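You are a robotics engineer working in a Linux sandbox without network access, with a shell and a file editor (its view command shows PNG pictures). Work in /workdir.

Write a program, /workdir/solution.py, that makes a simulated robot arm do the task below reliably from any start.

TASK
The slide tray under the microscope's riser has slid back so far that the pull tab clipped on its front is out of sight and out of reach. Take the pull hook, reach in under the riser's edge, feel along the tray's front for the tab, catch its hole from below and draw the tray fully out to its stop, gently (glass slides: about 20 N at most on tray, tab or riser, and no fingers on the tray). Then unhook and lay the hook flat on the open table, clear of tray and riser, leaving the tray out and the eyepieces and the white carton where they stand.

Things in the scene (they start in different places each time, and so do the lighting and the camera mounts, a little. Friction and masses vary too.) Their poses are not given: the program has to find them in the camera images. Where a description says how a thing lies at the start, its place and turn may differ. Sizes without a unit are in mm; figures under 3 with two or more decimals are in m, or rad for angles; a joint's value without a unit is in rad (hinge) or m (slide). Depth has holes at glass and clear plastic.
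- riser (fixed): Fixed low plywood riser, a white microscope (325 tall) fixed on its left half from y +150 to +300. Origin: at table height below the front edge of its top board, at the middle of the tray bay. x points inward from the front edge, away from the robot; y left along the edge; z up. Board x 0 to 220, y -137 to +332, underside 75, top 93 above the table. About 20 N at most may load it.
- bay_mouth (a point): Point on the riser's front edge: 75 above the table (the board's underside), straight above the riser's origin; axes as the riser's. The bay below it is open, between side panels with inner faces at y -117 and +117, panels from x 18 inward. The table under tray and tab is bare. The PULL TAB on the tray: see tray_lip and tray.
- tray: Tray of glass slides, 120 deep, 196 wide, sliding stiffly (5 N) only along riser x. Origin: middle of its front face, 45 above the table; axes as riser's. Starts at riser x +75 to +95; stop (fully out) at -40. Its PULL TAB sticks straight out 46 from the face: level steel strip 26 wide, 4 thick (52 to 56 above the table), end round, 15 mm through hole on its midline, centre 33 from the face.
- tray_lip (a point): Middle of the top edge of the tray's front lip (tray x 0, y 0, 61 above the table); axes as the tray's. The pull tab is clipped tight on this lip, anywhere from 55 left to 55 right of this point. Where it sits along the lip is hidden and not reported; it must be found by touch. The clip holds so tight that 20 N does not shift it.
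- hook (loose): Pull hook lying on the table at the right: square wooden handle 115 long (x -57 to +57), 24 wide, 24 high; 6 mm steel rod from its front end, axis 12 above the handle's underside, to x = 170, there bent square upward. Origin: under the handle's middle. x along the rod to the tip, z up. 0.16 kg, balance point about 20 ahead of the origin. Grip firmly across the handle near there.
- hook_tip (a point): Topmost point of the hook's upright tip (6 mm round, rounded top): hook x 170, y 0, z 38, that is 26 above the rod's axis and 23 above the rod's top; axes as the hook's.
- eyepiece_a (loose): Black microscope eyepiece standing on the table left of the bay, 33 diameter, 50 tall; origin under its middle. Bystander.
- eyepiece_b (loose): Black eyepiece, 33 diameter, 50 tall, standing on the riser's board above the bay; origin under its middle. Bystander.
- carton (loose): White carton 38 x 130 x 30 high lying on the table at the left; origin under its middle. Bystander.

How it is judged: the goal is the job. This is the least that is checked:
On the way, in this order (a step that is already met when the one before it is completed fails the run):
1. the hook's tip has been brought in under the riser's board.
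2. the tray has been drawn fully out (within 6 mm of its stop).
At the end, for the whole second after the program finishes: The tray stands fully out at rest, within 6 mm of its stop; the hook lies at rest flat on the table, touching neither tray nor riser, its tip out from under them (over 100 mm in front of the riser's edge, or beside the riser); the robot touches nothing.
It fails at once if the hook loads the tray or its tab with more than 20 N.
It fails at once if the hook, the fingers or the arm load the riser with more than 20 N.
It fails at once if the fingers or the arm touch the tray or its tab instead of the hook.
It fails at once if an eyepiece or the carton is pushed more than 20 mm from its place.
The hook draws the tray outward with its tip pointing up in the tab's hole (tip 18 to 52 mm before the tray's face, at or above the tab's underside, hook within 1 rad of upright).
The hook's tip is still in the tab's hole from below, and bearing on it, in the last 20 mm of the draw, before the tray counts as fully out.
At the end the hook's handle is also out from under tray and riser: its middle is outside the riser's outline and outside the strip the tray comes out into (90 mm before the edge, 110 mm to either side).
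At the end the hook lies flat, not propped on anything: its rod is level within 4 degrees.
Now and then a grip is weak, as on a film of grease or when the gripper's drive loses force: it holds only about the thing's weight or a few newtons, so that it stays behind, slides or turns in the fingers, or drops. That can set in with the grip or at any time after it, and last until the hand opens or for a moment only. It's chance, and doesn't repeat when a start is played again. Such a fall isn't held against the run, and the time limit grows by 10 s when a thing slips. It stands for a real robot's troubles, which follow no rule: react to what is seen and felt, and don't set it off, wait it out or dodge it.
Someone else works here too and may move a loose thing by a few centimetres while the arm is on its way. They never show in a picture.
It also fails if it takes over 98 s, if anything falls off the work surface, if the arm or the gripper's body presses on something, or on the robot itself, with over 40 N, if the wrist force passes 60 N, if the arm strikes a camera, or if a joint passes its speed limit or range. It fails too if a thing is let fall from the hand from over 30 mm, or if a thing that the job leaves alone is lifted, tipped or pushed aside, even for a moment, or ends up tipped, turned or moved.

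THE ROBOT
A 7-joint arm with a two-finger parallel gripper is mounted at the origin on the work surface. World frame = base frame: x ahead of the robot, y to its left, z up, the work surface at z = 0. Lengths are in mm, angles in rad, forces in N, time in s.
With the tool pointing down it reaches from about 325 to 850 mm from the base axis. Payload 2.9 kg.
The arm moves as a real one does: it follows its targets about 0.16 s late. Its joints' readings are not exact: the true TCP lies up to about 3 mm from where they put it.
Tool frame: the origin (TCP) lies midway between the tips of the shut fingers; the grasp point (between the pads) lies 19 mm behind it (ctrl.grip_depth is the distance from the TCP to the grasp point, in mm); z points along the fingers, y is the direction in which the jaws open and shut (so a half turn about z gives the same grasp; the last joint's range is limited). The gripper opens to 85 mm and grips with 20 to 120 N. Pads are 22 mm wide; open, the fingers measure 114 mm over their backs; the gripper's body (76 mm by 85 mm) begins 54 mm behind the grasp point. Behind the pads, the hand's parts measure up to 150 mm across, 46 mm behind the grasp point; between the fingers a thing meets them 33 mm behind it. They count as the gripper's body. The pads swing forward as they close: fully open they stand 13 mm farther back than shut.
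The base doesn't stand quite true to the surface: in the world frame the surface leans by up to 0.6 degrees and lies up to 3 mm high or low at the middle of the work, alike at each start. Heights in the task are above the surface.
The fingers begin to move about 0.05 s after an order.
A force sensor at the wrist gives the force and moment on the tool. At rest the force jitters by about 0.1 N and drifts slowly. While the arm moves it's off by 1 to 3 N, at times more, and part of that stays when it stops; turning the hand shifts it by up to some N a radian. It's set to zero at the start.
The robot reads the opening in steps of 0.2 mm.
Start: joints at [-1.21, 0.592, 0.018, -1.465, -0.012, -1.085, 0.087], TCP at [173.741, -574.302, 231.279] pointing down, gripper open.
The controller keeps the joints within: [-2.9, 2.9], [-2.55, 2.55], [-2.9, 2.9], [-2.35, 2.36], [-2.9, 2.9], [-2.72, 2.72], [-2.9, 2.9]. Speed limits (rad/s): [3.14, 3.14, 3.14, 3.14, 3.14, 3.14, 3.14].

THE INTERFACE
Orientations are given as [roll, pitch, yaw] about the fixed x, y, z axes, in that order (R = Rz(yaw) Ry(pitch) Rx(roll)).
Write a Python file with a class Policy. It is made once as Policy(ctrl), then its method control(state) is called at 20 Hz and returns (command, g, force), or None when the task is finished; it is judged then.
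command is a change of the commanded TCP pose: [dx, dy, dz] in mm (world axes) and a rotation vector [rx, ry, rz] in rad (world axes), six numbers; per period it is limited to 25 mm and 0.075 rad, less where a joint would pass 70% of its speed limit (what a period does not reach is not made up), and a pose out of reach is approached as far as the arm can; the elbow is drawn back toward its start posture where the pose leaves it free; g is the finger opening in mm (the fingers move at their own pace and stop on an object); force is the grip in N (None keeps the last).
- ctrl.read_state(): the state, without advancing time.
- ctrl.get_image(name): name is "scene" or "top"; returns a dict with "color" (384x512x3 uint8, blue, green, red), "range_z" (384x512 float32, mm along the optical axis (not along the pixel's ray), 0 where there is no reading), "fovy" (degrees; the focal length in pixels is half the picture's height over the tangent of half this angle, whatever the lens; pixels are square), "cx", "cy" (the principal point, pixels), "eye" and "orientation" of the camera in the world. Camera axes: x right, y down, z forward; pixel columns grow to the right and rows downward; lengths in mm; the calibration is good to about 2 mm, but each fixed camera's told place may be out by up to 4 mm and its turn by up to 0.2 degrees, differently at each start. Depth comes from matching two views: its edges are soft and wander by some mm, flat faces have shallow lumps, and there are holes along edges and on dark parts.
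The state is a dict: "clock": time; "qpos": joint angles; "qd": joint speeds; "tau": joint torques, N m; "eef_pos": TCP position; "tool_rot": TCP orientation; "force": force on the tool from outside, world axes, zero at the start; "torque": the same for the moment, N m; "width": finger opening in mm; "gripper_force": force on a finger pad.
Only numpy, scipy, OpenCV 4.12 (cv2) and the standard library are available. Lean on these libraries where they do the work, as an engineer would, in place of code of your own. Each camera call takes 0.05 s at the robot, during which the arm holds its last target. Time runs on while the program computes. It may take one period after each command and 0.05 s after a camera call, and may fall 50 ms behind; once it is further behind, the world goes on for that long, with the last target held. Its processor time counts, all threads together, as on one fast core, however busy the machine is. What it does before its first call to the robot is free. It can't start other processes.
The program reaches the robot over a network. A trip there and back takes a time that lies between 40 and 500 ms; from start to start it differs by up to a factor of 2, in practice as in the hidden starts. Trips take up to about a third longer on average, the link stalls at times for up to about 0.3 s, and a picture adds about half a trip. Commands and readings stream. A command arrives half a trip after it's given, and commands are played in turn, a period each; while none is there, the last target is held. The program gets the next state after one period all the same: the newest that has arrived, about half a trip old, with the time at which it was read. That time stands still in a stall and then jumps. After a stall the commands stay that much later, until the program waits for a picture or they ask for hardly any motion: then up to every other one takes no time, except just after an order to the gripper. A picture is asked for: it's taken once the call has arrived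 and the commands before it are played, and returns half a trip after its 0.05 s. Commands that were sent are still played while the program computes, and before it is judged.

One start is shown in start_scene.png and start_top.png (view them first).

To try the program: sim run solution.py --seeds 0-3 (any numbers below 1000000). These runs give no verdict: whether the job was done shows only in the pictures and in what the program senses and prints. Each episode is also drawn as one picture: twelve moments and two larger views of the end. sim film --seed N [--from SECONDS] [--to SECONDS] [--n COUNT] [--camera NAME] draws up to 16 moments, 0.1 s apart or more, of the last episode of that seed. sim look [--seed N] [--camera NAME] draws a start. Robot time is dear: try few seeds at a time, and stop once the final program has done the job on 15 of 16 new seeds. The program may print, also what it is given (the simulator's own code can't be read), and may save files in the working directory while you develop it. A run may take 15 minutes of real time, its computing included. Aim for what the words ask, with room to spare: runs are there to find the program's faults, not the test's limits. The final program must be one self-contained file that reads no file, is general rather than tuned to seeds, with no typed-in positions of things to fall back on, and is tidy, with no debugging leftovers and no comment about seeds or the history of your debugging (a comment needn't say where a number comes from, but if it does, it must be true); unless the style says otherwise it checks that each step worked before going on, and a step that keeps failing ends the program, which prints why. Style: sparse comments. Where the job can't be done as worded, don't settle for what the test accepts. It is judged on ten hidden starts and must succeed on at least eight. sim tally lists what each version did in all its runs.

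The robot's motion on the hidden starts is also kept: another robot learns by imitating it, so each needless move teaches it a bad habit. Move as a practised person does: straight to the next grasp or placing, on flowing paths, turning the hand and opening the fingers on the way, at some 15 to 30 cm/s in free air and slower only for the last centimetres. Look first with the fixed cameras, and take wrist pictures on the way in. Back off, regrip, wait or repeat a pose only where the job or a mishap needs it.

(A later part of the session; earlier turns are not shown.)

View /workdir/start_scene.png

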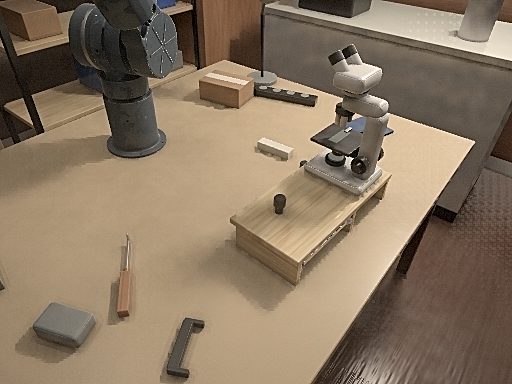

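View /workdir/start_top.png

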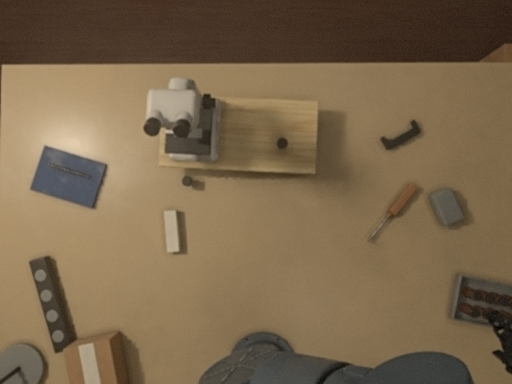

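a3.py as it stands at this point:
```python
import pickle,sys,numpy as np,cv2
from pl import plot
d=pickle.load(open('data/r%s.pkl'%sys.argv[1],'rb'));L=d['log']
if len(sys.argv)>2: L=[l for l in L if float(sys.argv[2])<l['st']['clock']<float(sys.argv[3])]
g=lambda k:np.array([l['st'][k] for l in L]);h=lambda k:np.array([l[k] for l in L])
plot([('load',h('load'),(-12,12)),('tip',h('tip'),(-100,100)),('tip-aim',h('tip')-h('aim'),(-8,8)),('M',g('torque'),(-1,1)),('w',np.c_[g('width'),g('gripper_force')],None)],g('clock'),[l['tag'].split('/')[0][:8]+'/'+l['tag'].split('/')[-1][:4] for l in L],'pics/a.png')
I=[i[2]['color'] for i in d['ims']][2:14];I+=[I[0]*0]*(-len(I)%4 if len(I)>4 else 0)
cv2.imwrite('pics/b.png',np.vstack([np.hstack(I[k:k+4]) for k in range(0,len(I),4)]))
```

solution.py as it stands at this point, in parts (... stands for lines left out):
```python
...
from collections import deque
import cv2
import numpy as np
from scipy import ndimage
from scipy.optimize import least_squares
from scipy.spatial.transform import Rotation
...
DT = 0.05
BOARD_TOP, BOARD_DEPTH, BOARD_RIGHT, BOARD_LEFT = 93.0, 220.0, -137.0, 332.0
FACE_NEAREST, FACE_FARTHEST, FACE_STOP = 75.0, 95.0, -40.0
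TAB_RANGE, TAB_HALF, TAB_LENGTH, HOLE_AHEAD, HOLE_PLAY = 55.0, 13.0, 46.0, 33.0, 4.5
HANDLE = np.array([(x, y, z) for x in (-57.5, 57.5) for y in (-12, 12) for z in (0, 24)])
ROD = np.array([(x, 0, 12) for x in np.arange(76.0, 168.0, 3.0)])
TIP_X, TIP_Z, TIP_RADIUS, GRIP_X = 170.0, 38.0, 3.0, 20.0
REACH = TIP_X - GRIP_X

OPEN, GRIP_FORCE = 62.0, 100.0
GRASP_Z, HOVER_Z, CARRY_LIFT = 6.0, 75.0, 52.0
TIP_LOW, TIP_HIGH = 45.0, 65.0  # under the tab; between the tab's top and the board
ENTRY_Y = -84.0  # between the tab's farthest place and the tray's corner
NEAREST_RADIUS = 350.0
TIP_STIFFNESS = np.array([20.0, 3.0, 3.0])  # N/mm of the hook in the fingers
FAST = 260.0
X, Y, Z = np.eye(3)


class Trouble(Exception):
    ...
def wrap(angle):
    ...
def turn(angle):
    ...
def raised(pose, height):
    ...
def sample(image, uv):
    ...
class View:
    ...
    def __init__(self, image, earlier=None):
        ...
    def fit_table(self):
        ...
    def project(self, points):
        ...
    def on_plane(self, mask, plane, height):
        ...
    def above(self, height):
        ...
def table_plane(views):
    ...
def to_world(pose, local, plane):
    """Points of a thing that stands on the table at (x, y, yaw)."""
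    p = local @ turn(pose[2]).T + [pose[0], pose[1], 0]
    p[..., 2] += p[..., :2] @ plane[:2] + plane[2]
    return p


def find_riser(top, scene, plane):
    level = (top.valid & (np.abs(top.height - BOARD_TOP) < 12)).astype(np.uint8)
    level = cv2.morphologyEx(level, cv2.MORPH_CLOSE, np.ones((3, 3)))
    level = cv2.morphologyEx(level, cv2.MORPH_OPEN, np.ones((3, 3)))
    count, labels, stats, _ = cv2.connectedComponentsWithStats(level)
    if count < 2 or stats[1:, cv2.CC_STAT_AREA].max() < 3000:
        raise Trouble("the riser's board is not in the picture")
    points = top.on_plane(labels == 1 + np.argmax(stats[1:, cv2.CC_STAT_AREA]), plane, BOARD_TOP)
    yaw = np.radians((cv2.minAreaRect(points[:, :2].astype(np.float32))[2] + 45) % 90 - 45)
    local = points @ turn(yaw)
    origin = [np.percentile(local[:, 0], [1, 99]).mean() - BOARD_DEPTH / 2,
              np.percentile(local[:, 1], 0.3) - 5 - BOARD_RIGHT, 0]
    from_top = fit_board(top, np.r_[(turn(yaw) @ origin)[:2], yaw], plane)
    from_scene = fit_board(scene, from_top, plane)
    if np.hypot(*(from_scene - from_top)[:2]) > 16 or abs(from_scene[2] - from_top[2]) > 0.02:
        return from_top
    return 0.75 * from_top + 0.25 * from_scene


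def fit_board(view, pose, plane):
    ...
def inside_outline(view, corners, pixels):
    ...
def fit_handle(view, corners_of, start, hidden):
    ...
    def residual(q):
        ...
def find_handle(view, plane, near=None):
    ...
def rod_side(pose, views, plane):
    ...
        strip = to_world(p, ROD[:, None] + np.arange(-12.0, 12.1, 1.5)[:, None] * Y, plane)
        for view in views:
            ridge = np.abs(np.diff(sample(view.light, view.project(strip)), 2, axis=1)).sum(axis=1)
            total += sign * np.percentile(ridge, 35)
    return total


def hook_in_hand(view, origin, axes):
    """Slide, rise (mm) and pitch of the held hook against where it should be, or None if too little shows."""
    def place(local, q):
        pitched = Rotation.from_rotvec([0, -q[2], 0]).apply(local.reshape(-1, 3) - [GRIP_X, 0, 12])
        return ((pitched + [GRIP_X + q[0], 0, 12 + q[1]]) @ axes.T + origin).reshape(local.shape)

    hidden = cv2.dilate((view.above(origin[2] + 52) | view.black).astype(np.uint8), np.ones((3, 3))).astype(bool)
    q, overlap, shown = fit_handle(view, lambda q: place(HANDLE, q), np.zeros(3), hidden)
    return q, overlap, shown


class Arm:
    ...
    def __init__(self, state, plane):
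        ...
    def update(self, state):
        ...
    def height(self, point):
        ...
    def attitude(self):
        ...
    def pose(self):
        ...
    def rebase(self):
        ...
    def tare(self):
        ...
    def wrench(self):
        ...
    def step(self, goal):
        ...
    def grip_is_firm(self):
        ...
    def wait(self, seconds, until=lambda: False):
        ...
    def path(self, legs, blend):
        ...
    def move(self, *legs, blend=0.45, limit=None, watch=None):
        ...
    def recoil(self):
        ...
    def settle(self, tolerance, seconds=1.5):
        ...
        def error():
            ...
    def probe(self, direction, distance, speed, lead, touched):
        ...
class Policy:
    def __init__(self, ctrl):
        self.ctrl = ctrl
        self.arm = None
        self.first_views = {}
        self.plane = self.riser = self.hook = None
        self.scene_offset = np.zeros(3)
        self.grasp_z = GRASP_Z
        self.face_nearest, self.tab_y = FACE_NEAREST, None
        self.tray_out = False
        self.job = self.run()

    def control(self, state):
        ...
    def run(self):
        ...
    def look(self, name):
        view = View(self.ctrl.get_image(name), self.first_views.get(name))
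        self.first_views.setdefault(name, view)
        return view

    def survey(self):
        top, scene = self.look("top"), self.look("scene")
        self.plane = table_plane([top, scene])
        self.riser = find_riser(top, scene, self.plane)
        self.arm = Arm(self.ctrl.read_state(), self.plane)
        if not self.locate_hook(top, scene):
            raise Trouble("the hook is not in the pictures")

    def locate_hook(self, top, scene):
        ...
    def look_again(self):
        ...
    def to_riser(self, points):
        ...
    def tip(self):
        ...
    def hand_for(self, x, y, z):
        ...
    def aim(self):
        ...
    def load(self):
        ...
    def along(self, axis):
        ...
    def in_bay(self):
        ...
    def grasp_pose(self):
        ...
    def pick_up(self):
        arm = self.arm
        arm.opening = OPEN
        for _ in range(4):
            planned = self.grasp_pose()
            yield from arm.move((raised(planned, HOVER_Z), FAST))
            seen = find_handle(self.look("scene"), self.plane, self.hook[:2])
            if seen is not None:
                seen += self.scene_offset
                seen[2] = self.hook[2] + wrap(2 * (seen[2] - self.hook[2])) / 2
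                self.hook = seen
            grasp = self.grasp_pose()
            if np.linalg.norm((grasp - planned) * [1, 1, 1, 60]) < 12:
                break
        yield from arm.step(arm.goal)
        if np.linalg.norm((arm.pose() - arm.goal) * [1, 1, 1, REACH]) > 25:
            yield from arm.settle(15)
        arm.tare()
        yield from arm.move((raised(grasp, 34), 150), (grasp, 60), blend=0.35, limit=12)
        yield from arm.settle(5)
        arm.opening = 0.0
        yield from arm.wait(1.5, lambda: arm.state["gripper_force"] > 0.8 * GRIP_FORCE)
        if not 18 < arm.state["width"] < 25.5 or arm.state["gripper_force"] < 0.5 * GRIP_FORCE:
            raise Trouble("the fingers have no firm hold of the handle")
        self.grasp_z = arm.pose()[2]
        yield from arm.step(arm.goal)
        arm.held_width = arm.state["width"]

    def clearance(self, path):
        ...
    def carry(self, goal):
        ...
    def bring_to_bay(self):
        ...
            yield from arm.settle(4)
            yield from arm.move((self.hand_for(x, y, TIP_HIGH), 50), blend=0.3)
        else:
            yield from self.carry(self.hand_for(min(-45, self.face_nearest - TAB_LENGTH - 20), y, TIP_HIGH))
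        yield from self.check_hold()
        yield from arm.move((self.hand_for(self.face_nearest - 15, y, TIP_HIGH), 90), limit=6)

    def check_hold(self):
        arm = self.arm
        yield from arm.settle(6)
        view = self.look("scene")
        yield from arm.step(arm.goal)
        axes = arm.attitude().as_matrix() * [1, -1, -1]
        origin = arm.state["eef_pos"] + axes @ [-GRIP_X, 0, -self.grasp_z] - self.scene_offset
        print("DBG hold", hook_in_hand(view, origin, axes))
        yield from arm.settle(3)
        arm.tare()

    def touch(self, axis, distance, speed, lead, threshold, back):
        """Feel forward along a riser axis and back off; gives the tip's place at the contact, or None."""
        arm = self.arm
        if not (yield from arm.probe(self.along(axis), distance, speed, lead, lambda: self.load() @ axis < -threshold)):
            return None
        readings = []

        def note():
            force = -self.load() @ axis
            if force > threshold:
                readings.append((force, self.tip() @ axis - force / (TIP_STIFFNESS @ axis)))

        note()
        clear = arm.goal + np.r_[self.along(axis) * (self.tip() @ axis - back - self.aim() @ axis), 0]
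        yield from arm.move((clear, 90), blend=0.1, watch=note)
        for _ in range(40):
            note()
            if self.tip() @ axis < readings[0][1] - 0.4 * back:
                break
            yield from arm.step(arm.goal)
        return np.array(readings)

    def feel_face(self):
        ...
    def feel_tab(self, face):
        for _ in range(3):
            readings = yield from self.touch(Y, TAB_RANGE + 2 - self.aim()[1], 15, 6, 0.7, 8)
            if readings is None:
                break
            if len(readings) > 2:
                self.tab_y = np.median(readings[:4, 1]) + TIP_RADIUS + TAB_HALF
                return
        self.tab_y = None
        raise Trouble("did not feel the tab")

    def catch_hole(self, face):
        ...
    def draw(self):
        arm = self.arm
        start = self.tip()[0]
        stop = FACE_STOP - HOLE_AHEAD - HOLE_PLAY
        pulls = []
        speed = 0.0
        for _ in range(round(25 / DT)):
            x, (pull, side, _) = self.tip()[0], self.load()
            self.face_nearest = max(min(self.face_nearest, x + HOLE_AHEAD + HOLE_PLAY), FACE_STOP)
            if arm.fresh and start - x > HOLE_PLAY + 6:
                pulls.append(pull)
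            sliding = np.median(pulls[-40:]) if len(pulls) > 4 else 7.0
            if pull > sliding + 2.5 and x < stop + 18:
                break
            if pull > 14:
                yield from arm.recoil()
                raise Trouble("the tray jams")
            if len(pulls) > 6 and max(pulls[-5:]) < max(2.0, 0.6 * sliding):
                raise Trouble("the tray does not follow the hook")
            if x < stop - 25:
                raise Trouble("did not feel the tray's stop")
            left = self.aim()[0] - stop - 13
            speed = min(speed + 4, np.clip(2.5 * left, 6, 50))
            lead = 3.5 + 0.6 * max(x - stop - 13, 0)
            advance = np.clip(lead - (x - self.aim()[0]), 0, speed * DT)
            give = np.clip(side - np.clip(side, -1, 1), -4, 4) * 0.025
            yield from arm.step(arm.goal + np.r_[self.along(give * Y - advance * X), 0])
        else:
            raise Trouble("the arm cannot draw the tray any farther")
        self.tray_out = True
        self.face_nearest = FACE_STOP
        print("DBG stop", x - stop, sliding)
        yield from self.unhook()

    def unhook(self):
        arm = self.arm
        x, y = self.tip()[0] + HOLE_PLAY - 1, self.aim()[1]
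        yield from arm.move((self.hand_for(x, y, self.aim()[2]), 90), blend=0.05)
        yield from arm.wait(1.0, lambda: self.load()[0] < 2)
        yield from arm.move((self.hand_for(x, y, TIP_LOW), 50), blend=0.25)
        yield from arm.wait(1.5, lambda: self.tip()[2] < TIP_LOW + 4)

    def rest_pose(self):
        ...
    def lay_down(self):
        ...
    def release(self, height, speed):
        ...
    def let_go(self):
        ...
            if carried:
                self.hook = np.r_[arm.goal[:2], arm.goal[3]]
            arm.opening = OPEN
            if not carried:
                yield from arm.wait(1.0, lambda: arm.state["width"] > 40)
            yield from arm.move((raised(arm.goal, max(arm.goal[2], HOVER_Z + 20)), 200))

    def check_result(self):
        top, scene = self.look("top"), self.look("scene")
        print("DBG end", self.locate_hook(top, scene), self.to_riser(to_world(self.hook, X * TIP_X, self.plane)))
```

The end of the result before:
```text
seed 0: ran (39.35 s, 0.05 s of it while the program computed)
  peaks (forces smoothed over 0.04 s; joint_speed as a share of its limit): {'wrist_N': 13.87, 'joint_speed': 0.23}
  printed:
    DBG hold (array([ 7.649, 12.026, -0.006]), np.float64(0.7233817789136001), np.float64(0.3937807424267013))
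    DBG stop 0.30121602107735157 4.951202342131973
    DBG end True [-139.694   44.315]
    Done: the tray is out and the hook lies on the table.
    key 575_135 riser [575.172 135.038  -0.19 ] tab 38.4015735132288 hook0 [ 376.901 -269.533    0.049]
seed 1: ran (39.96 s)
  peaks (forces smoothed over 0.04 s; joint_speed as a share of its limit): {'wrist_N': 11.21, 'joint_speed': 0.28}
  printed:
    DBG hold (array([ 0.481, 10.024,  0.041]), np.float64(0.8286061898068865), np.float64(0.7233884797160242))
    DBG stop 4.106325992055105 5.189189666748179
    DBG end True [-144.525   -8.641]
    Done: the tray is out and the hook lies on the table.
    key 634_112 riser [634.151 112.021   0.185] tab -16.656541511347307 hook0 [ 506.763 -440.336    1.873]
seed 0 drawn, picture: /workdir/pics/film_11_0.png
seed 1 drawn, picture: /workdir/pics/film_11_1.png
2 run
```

```bash
cd /workdir; python3 a3.py 575_135; cp pics/a.png pics/c.png;  python3 a3.py 634_112
```

View /workdir/pics/c.png

View /workdir/pics/a.png

View /workdir/pics/film_11_1.png

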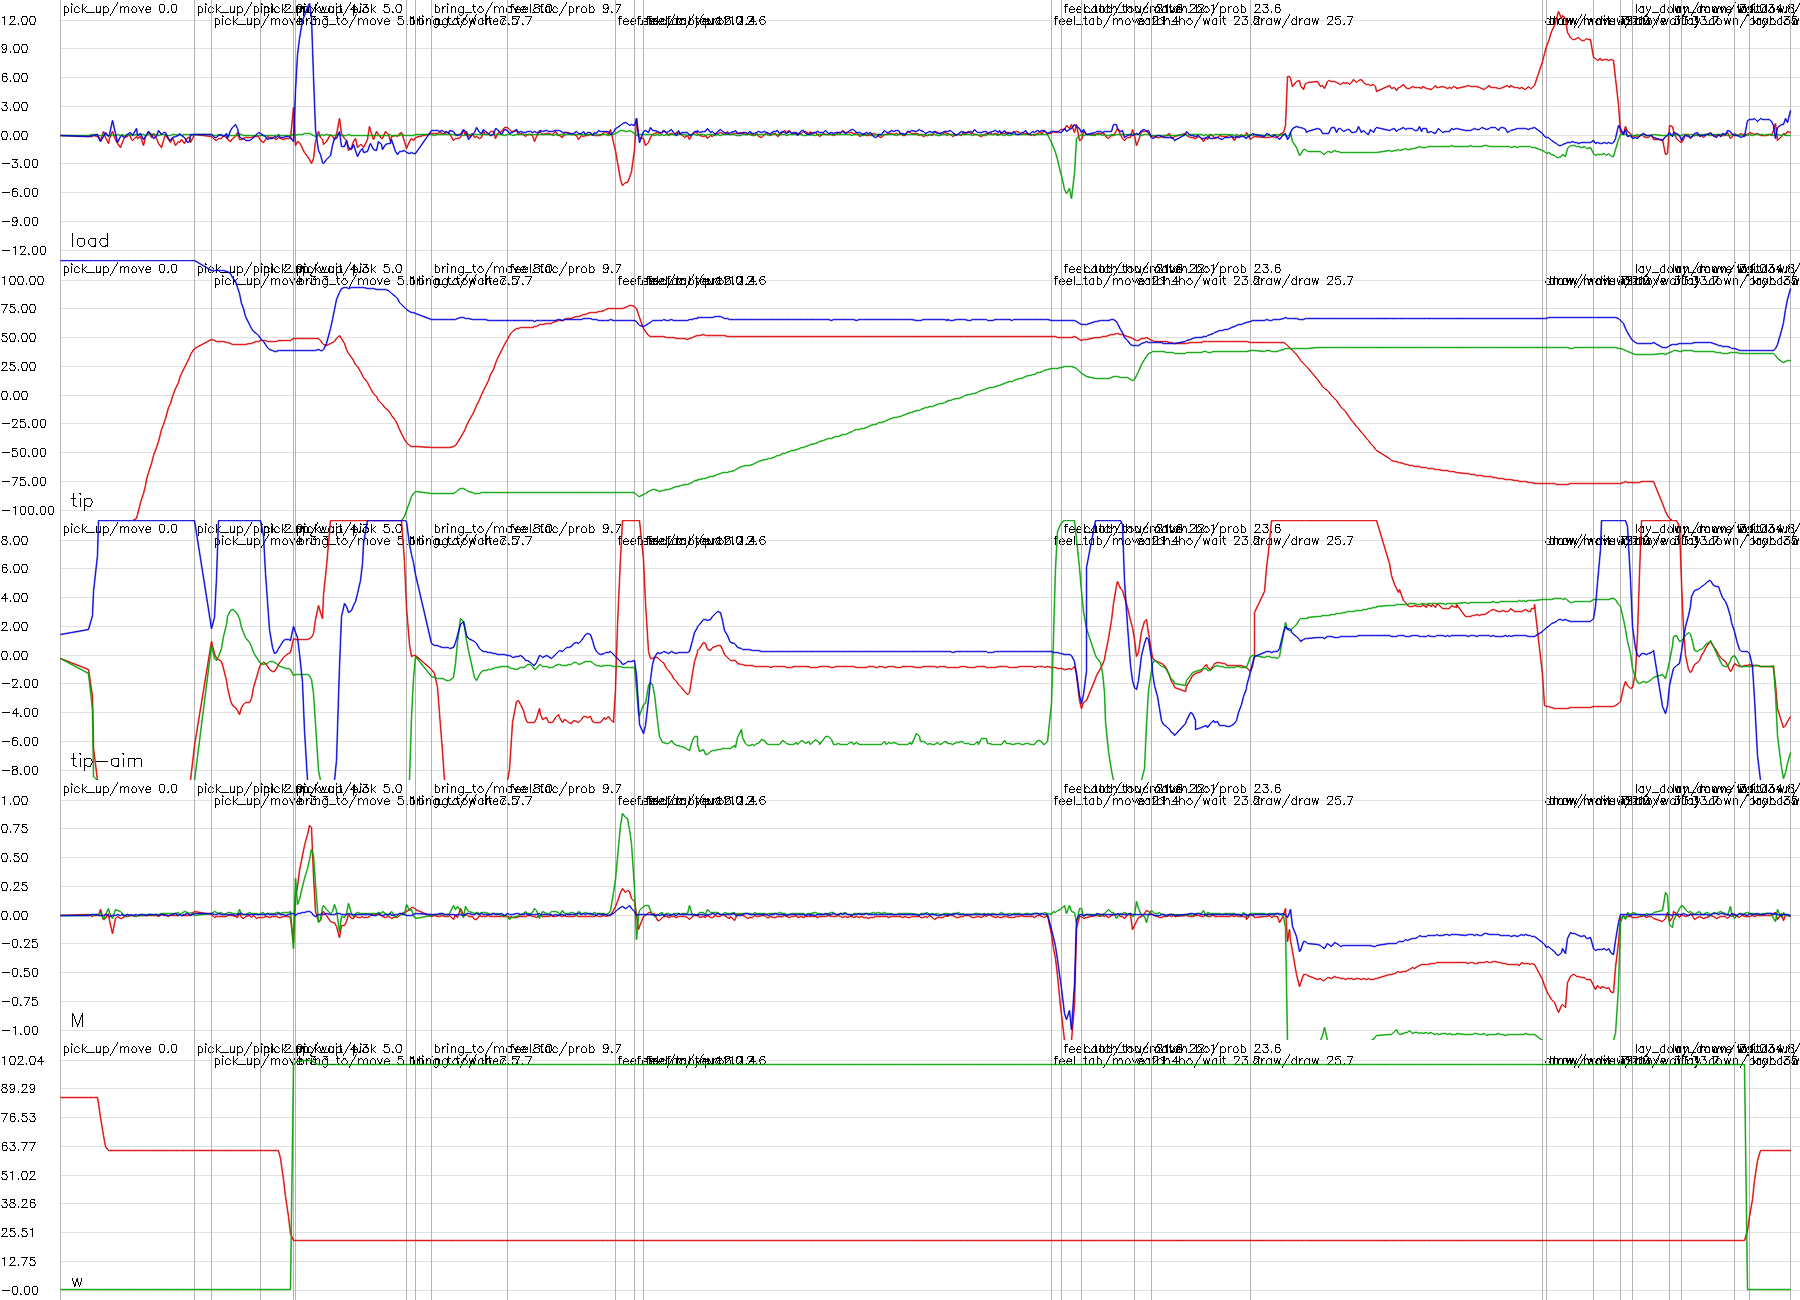

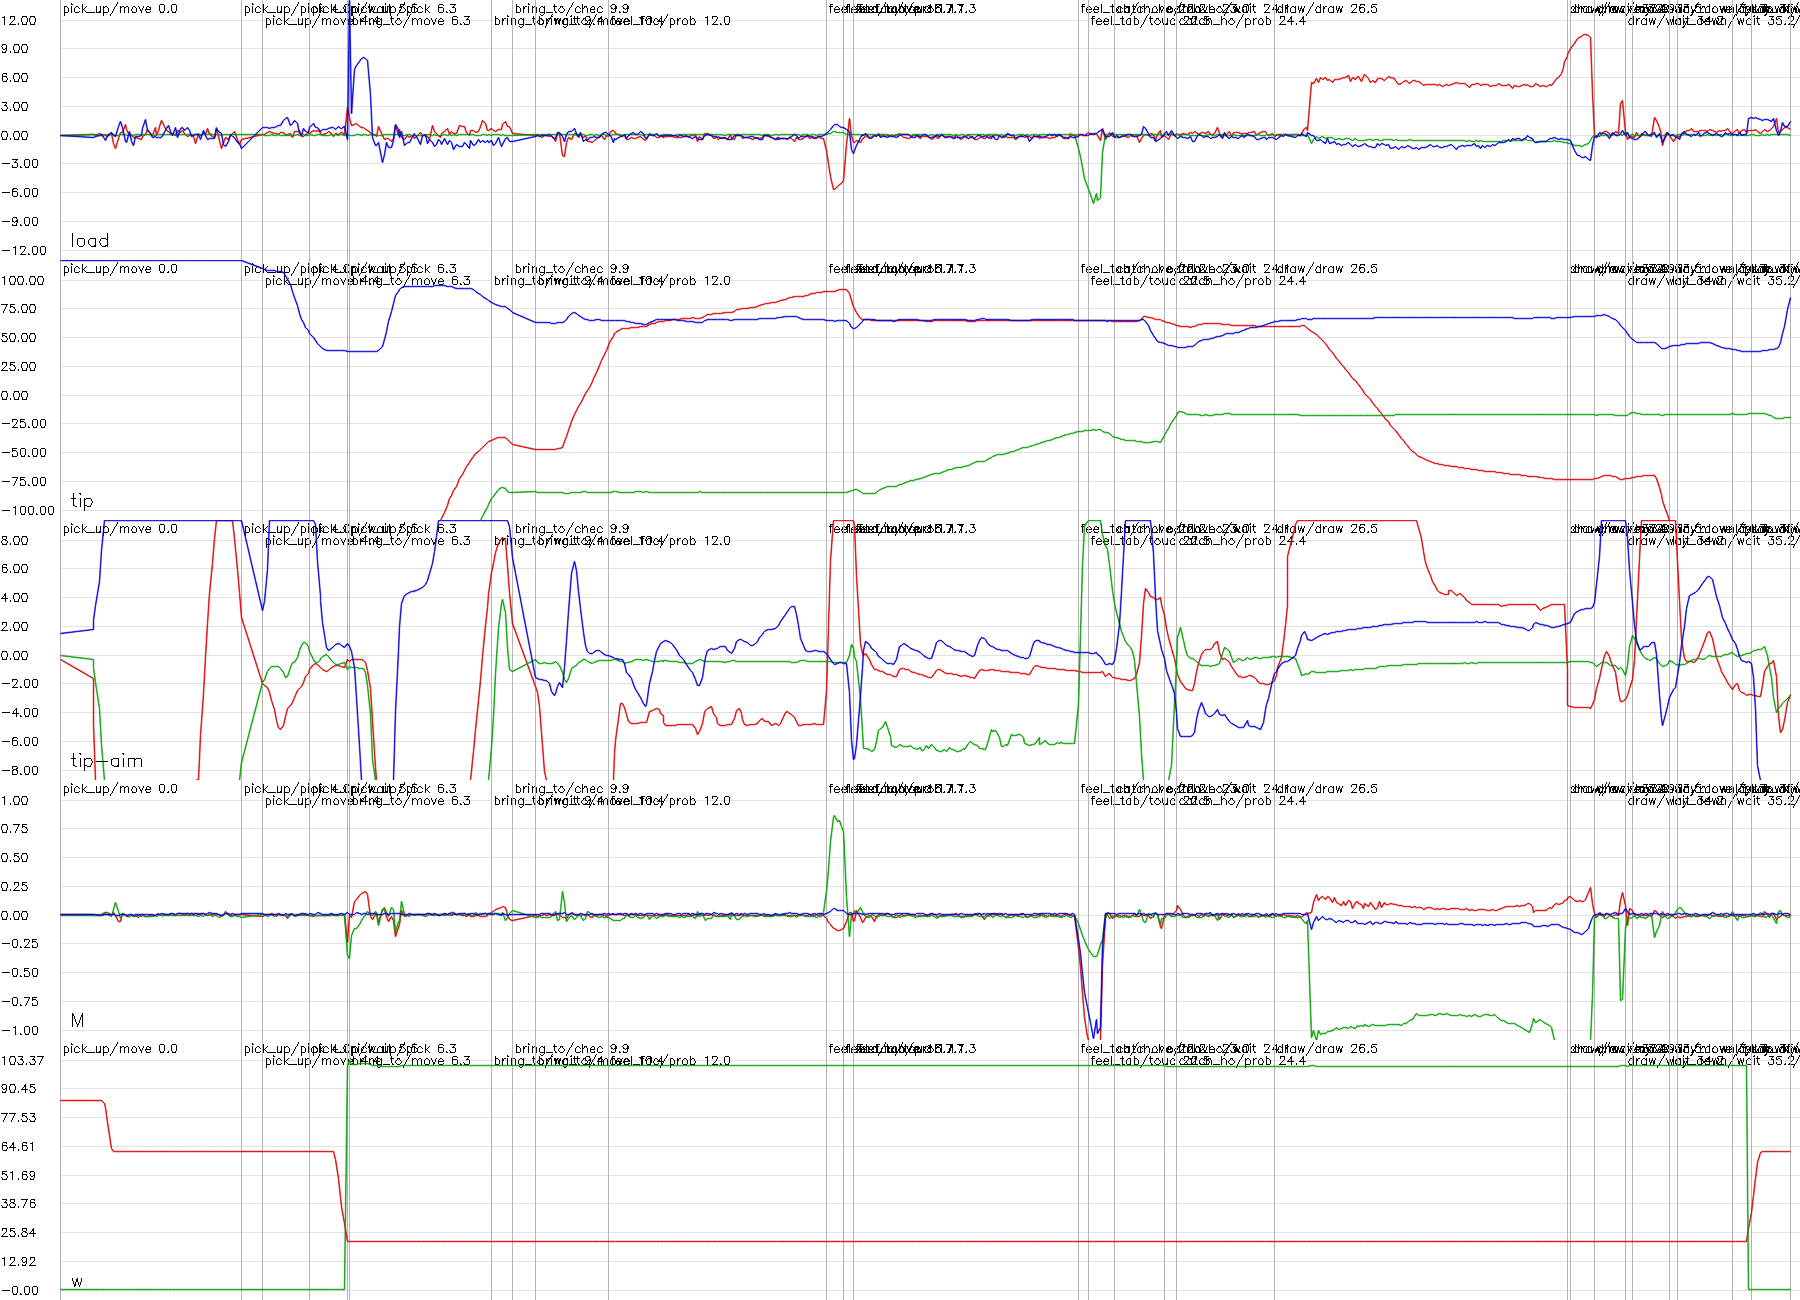

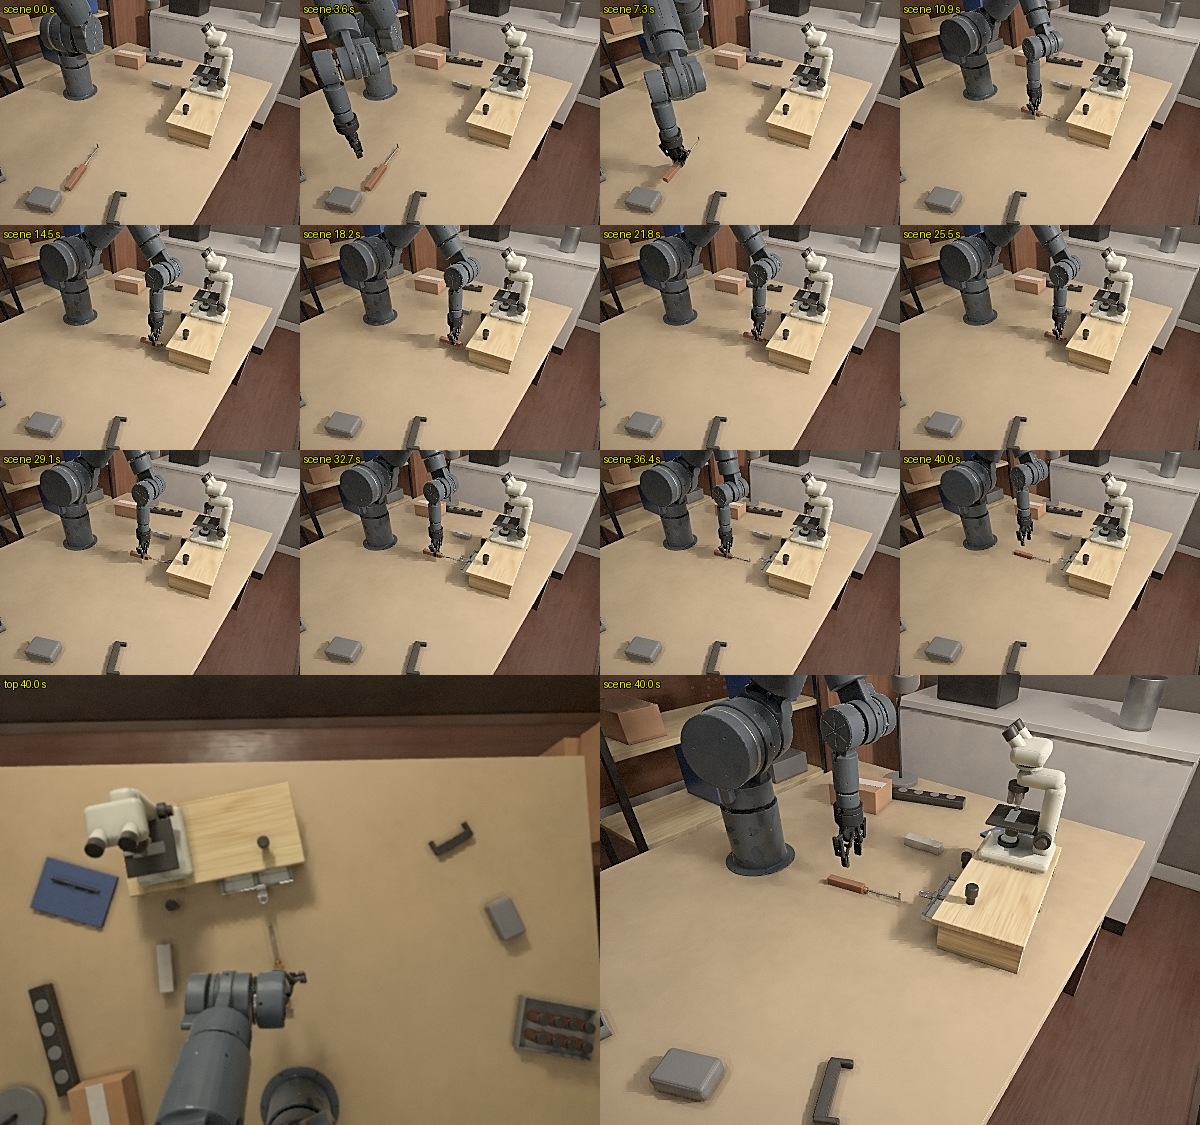

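```bash
cd /workdir; cat > a4.py <<'E'
import pickle,sys,numpy as np,cv2
from solution import *
np.set_printoptions(precision=3,suppress=True,linewidth=200)
rows=[]
for key in sys.argv[1:]:
    d=pickle.load(open('data/r%s.pkl'%key,'rb'));L=d['log'];S=View(d['ims'][1][2]);T=View(d['ims'][0][2])
    n,tag,im,k=[i for i in d['ims'] if i[3]<len(L) and 'check_hold' in L[i[3]]['tag']][0]
    st=L[k+1]['st'];V=View(im,S)
    axes=Rotation.from_euler('xyz',st['tool_rot']).as_matrix()*[1,-1,-1];o=st['eef_pos']+axes@[-20,0,-L[k]['gz']]-d['off']
    print(key,d['off'],L[k]['tip'],L[k+1]['tip'],L[k+3]['tip'],hook_in_hand(V,o,axes))
    c=V.project(o+axes@[50,0,0]).astype(int);w=np.s_[c[1]-35:c[1]+35,c[0]-45:c[0]+45]
    hid=cv2.dilate((V.above(o[2]+52)|V.black).astype(np.uint8),np.ones((3,3)))
    row=[]
    for a in(im['color'],cv2.applyColorMap(np.clip(V.red*500+50,0,255).astype(np.uint8),cv2.COLORMAP_TURBO)*(1-hid[...,None])):
        a=cv2.resize(a[w],None,fx=6,fy=6,interpolation=0)
        for p in V.project(np.r_[HANDLE,ROD[::5],[[170,0,38]]]@axes.T+o): cv2.circle(a,tuple(((p-c+[45,35]+.5)*6).astype(int)),2,(0,255,0),-1)
        row.append(a)
    V=View(d['ims'][-2][2],T);X_,Y_=np.meshgrid(np.arange(40,-170,-.5),np.arange(110,-110,-.5),indexing='ij')
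    uv=V.project(to_world(d['riser'],np.dstack([X_,Y_,X_*0+58]),d['plane'])).astype('f')
    for a in (d['ims'][-2][2]['color'],cv2.applyColorMap(np.clip(V.height*2.5,0,255).astype(np.uint8),cv2.COLORMAP_TURBO)*V.valid[...,None]):
        a=cv2.remap(a,uv[...,0],uv[...,1],1);cv2.line(a,(0,160),(440,160),(0,255,0));row.append(a)
    rows.append(np.hstack(row))
cv2.imwrite('pics/a.png',np.vstack(rows))
E
python3 a4.py 575_135 634_112
```

View /workdir/pics/a.png

```text
575_135 [10.398 -3.344  0.   ] [-45.    -84.138  70.583] [-45.906 -85.527  65.776] [-45.8   -85.607  65.639] (array([ 7.649, 12.026, -0.006]), np.float64(0.7233817789136001), np.float64(0.3937807424267013))
634_112 [-2.717  3.755  0.   ] [-42.79  -85.144  71.802] [-47.08  -84.34   63.405] [-47.104 -84.571  63.311] (array([ 0.481, 10.024,  0.041]), np.float64(0.8286061898068865), np.float64(0.7233884797160242))
```

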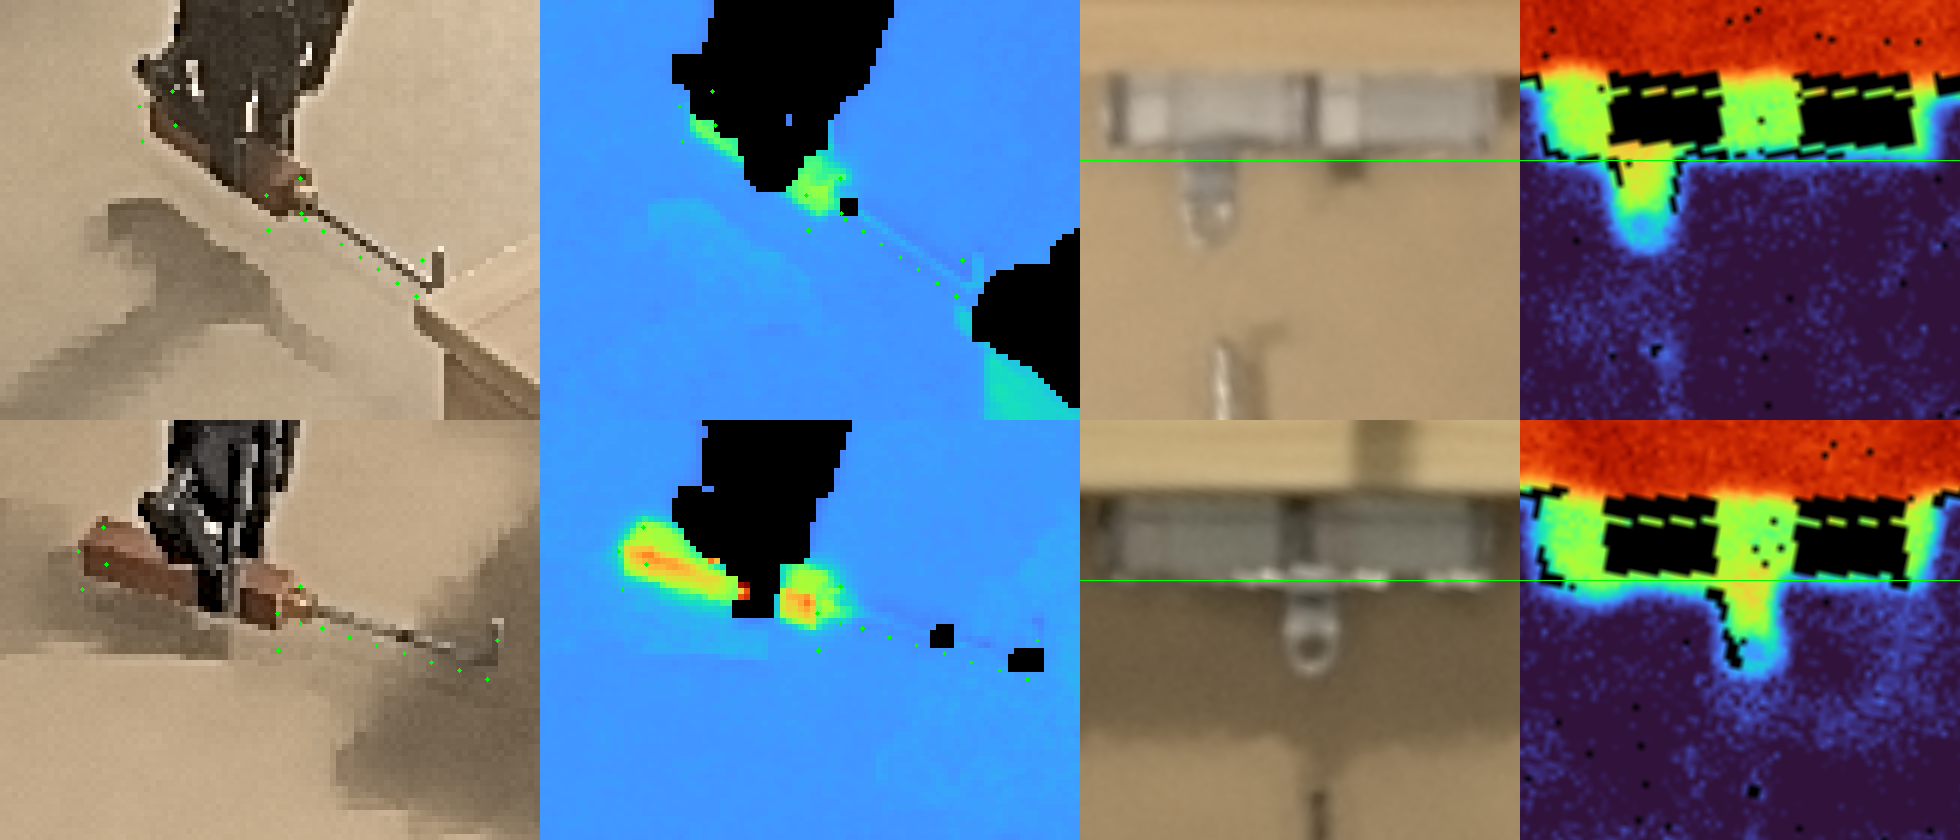

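```bash
cd /workdir; cat > ed.py <<'E'
import re
s=open('solution.py').read()
a=s.index('def hook_in_hand');b=s.index('class Arm')
s=s[:a]+'''def fit_rod(view, rod, across, slopes):
    """Offset (mm, at its middle) and slope of the thin line near the rod's points, or None if none shows."""
    offsets = np.arange(-42.0, 42.1, 1.0)
    uv = view.project(rod[:, None] + offsets[:, None] * across)
    hidden = cv2.dilate((view.above(rod[:, 2].mean() + 38) | (view.red > 0.1)).astype(np.uint8), np.ones((3, 3)))
    seen = 1 - sample(hidden.astype(np.float32), uv)
    ridge = np.sqrt(np.abs(ndimage.gaussian_filter1d(sample(view.light, uv), 2.0, axis=1, order=2, truncate=8))) * seen
    along = np.linalg.norm(rod - rod[0], axis=1)
    tried = np.arange(-24.0, 24.1, 0.5)
    rows = np.arange(len(rod))
    columns = tried[:, None, None] + slopes[:, None] * (along - along.mean()) - offsets[0]
    grid = np.stack(np.broadcast_arrays(columns, rows), axis=-1)
    shown = sample(seen, grid).mean(axis=-1)
    score = sample(ridge, grid).mean(axis=-1) / np.maximum(shown, 0.5)
    i, j = np.unravel_index(score.argmax(), score.shape)
    print("DBG rod", tried[i], slopes[j], shown[i, j], score[i, j], np.median(score))
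    if shown[i, j] < 0.4 or score[i, j] < 1.8 * np.median(score):
        return None
    return tried[i], slopes[j]


def tray_front(top, riser, plane):
    """Riser x of the tray's front as depth shows it (glass gives no reading), or None if the arm hides it."""
    x, y = np.meshgrid(np.arange(-70.0, -4.0), np.arange(-90.0, 91.0, 4.0))
    uv = top.project(to_world(riser, np.dstack([x, y, np.full(x.shape, 55.0)]), plane))
    free = sample(top.above(110).astype(np.float32), uv).max(axis=1) == 0
    if free.sum() < 20:
        return None
    covered = sample((~top.valid | (top.height > 25)).astype(np.float32), uv)
    return -4 - np.median(covered[free].sum(axis=1))


'''+s[b:]
a=s.index('    def check_hold');b=s.index('    def touch')
s=s[:a]+'''    def held_rod(self):
        axes = self.arm.attitude().as_matrix() * [1, -1, -1]
        return (ROD - [GRIP_X, 0, self.grasp_z]) @ axes.T + self.arm.state["eef_pos"]

    def check_hold(self):
        """See that the hook has neither tilted nor sunk in the fingers."""
        arm = self.arm
        yield from arm.settle(15)
        sideways = fit_rod(self.look("top"), self.held_rod(), self.along(Y), np.zeros(1))
        shift = self.along(Y) * (sideways[0] if sideways else 0) - self.camera_gap
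        upward = fit_rod(self.look("scene"), self.held_rod() + shift, Z, np.arange(-0.3, 0.301, 0.01))
        print("DBG hold", sideways, upward)
        yield from arm.settle(3)
        arm.tare()

'''+s[b:]
a=s.index('    def check_result')
s=s[:a]+'''    def check_result(self):
        top, scene = self.look("top"), self.look("scene")
        front = tray_front(top, self.riser, self.plane)
        print("DBG front", front)
        if front is not None and front > FACE_STOP + 12:
            self.tray_out = False
            raise Trouble("the tray is not fully out")
        if not self.locate_hook(top, scene):
            raise Trouble("the hook is not to be seen on the table")
        ends = self.to_riser(to_world(self.hook, np.array([HANDLE[0], X * TIP_X]), self.plane))
        print("DBG end", ends[1])
        if ends[:, 0].max() > FACE_STOP - TAB_LENGTH - 26:
            raise Trouble("the hook lies too near the tray")
'''
s=s.replace('''        view = View(self.ctrl.get_image(name), self.first_views.get(name))
''','''        view = View(self.ctrl.get_image(name), self.first_views.get(name))
        if self.arm:
            self.arm.update(self.ctrl.read_state())
''')
s=s.replace('''        return from_top
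    return 0.75 * from_top + 0.25 * from_scene''','''        return from_top, np.zeros(3)
    return 0.75 * from_top + 0.25 * from_scene, (from_top - from_scene) * [1, 1, 0]''')
s=s.replace('''def find_riser(top, scene, plane):
''','''def find_riser(top, scene, plane):
    """The riser's pose, and how far the top camera puts it from where the scene camera does."""
''')
s=s.replace("self.riser = find_riser(","self.riser, self.camera_gap = find_riser(")
s=s.replace("self.scene_offset = np.zeros(3)","self.camera_gap = self.scene_offset = np.zeros(3)")
s=s.replace("15, 6, 0.7, 8)","20, 8, 0.7, 8)").replace("(clear, 90), blend=0.1,","(clear, 70), blend=0.15,")
s=s.replace("sliding + 2.5","sliding + 2.2").replace("arm.wait(1.0, lambda: self.load()[0] < 2)","arm.wait(0.5, lambda: self.load()[0] < 3)")
s=s.replace("ENTRY_Y = -84.0","ENTRY_Y = -86.0")
s=s.replace('''        yield from arm.step(arm.goal)
        if np.linalg.norm((arm.pose() - arm.goal)''','''        if np.linalg.norm((arm.pose() - arm.goal)''')
s=s.replace('''            grasp = self.grasp_pose()
''','''            grasp = self.grasp_pose()
            print("DBG hover", seen is not None, grasp - planned, planned)
''')
open('solution.py','w').write(s)
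E
python3 ed.py; cat > a5.py <<'E'
import pickle,sys,numpy as np,cv2
from solution import *
for key in sys.argv[1:]:
    d=pickle.load(open('data/r%s.pkl'%key,'rb'));L=d['log'];S=View(d['ims'][1][2]);T=View(d['ims'][0][2])
    n,tag,im,k=[i for i in d['ims'] if i[3]<len(L) and 'check_hold' in L[i[3]]['tag']][0]
    st=L[k+1]['st'];V=View(im,S)
    axes=Rotation.from_euler('xyz',st['tool_rot']).as_matrix()*[1,-1,-1];o=st['eef_pos']+axes@[-20,0,-L[k]['gz']]-d['off']
    print(fit_rod(V,ROD@axes.T+o,Z,np.arange(-.3,.301,.01)),tray_front(View(d['ims'][-2][2],T),d['riser'],d['plane']),tray_front(T,d['riser'],d['plane']))
E
python3 a5.py 575_135 634_112; cat solution.py wrap.txt > dev.py; sim run dev.py --seeds 2-7
```

```text
DBG rod 11.0 2.7755575615628914e-16 1.0 0.15173328 0.057773538
(np.float64(11.0), np.float64(2.7755575615628914e-16)) -38.797844 -4.0
DBG rod 9.0 2.7755575615628914e-16 1.0 0.11472582 0.04593051
(np.float64(9.0), np.float64(2.7755575615628914e-16)) -44.25487 -4.0
seed 2: ran (40.61 s, 0.06 s of it while the program computed)
  peaks (forces smoothed over 0.04 s; joint_speed as a share of its limit): {'wrist_N': 15.17, 'joint_speed': 0.31}; upsets: ['hook was moved 19 mm at 2.5 s']
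  printed:
    DBG hover True [16.977 -8.819  0.    -0.003] [ 363.037 -298.492    6.       1.216]
    DBG hover True [0.093 0.061 0.    0.001] [ 380.014 -307.311    6.       1.212]
    DBG rod 0.0 0.0 0.50867414 0.11600228 0.03866258
    DBG rod 5.0 2.7755575615628914e-16 0.9989752 0.14917184 0.070971385
    DBG hold (np.float64(0.0), np.float64(0.0)) (np.float64(5.0), np.float64(2.7755575615628914e-16))
    DBG stop -2.992233283327721 4.859457785956668
    DBG front -39.669224
    DBG end [-141.42   -73.601]
    Done: the tray is out and the hook lies on the table.
    key 594_-79 riser [594.471 -79.14   -0.165] tab 22.594144177577792 hook0 [ 356.087 -317.246    1.216]
seed 3: ran (37.71 s, 0.12 s of it while the program computed)
  peaks (forces smoothed over 0.04 s; joint_speed as a share of its limit): {'wrist_N': 20.47, 'joint_speed': 0.26}; upsets: ['hook was moved 25 mm at 1.9 s']
  printed:
    DBG hover True [-12.046  20.682   0.      0.007] [ 503.189 -384.777    6.       1.199]
    DBG hover True [-0.526  0.217  0.    -0.001] [ 491.144 -364.096    6.       1.205]
    DBG rod 2.0 0.0 0.8251213 0.112660766 0.028280694
    DBG rod -5.0 2.7755575615628914e-16 0.9601653 0.18475664 0.062422056
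    DBG hold (np.float64(2.0), np.float64(0.0)) (np.float64(-5.0), np.float64(2.7755575615628914e-16))
    DBG stop -4.631172152867862 5.234726417892171
    DBG front -41.7904
    DBG end [-136.654  -88.724]
    Done: the tray is out and the hook lies on the table.
    key 620_5 riser [620.06    5.571   0.034] tab -6.508219916498948 hook0 [ 495.917 -403.409    1.199]
seed 4: ran (38.98 s)
  peaks (forces smoothed over 0.04 s; joint_speed as a share of its limit): {'wrist_N': 43.16, 'joint_speed': 0.26}
  printed:
    DBG hover True [ 0.048 -0.1    0.    -0.008] [ 414.695 -188.125    6.      -2.277]
    DBG rod 2.0 0.0 1.0 0.101331964 0.027534435
    DBG rod -2.0 2.7755575615628914e-16 1.0 0.15004936 0.061865825
    DBG hold (np.float64(2.0), np.float64(0.0)) (np.float64(-2.0), np.float64(2.7755575615628914e-16))
    DBG stop 6.221113830872369 5.13950237098345
    DBG front -41.120773
    DBG end [-149.088  -68.589]
    Done: the tray is out and the hook lies on the table.
    key 618_44 riser [618.283  44.25   -0.168] tab -15.613488450342452 hook0 [ 427.673 -172.908    4.006]
seed 5: ran (36.35 s, 0.06 s of it while the program computed)
  peaks (forces smoothed over 0.04 s; joint_speed as a share of its limit): {'wrist_N': 12.21, 'joint_speed': 0.19}
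  printed:
    DBG hover True [-0.117  0.055  0.    -0.   ] [ 343.323 -306.975    6.      -0.532]
    DBG rod 9.0 0.0 1.0 0.056318846 0.02885113
    DBG rod -9.0 2.7755575615628914e-16 0.98601544 0.12783672 0.057012614
    DBG hold (np.float64(9.0), np.float64(0.0)) (np.float64(-9.0), np.float64(2.7755575615628914e-16))
    DBG stop -1.3366570817806576 4.796528327972751
    DBG front -41.25531
    DBG end [-138.571  -96.366]
    Done: the tray is out and the hook lies on the table.
    key 608_50 riser [608.546  50.561  -0.081] tab -15.630339630322851 hook0 [ 326.087 -296.83     5.751]
seed 6: ran (89.98 s, 0.09 s of it while the program computed)
  peaks (forces smoothed over 0.04 s; joint_speed as a share of its limit): {'wrist_N': 23.77, 'joint_speed': 0.23}
  printed:
    DBG hover True [-1.    -0.296  0.    -0.004] [ 380.417 -345.412    6.      -0.095]
    DBG rod -2.0 0.0 1.0 0.06258996 0.02453182
    DBG rod 2.0 2.7755575615628914e-16 1.0 0.17112361 0.05630901
    DBG hold (np.float64(-2.0), np.float64(0.0)) (np.float64(2.0), np.float64(2.7755575615628914e-16))
    DBG stop 1.800688178219346 5.176693922244539
    DBG front -42.429962
    At 35.7 s: the hook is not to be seen on the table
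    DBG hover False [0. 0. 0. 0.] [348.807  30.325   6.     -0.509]
    DBG front -43.90033
    At 51.8 s: the hook is not to be seen on the table
    DBG hover False [0. 0. 0. 0.] [351.934 -39.718   6.     -0.583]
    DBG front -39.984966
    At 64.0 s: the hook is not to be seen on the table
    DBG hover False [0. 0. 0. 0.] [ 332.539 -120.367    6.      -0.319]
    DBG front -41.90506
    At 76.4 s: the hook is not to be seen on the table
    DBG hover False [0. 0. 0. 0.] [ 325.715 -165.983    6.      -0.068]
    DBG front -41.573334
    DBG end [-133.619 -206.238]
    Done: the tray is out and the hook lies on the table.
    key 621_8 riser [621.459   8.351  -0.048] tab 11.931993178188375 hook0 [ 360.508 -343.507    6.188]
seed 7: ran (42.28 s, 0.05 s of it while the program computed)
  peaks (forces smoothed over 0.04 s; joint_speed as a share of its limit): {'wrist_N': 10.93, 'joint_speed': 0.18}
  printed:
    DBG hover True [ 0.375 -1.029  0.    -0.039] [ 510.597 -194.684    6.       0.027]
    DBG rod -1.0 0.0 1.0 0.071878605 0.026659368
    DBG rod 2.0 2.7755575615628914e-16 1.0 0.1775081 0.05441313
    DBG hold (np.float64(-1.0), np.float64(0.0)) (np.float64(2.0), np.float64(2.7755575615628914e-16))
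    DBG stop 2.2140815438912256 5.21138786088292
    DBG front -42.450546
    DBG end [-139.772   30.586]
    Done: the tray is out and the hook lies on the table.
    key 669_104 riser [669.928 104.778  -0.109] tab 37.54178770158103 hook0 [ 490.604 -195.214    0.027]
seed 2 drawn, picture: /workdir/pics/film_17_2.png
seed 3 drawn, picture: /workdir/pics/film_17_3.png
seed 4 drawn, picture: /workdir/pics/film_17_4.png
seed 5 drawn, picture: /workdir/pics/film_17_5.png
seed 6 drawn, picture: /workdir/pics/film_17_6.png
seed 7 drawn, picture: /workdir/pics/film_17_7.png
6 run
```

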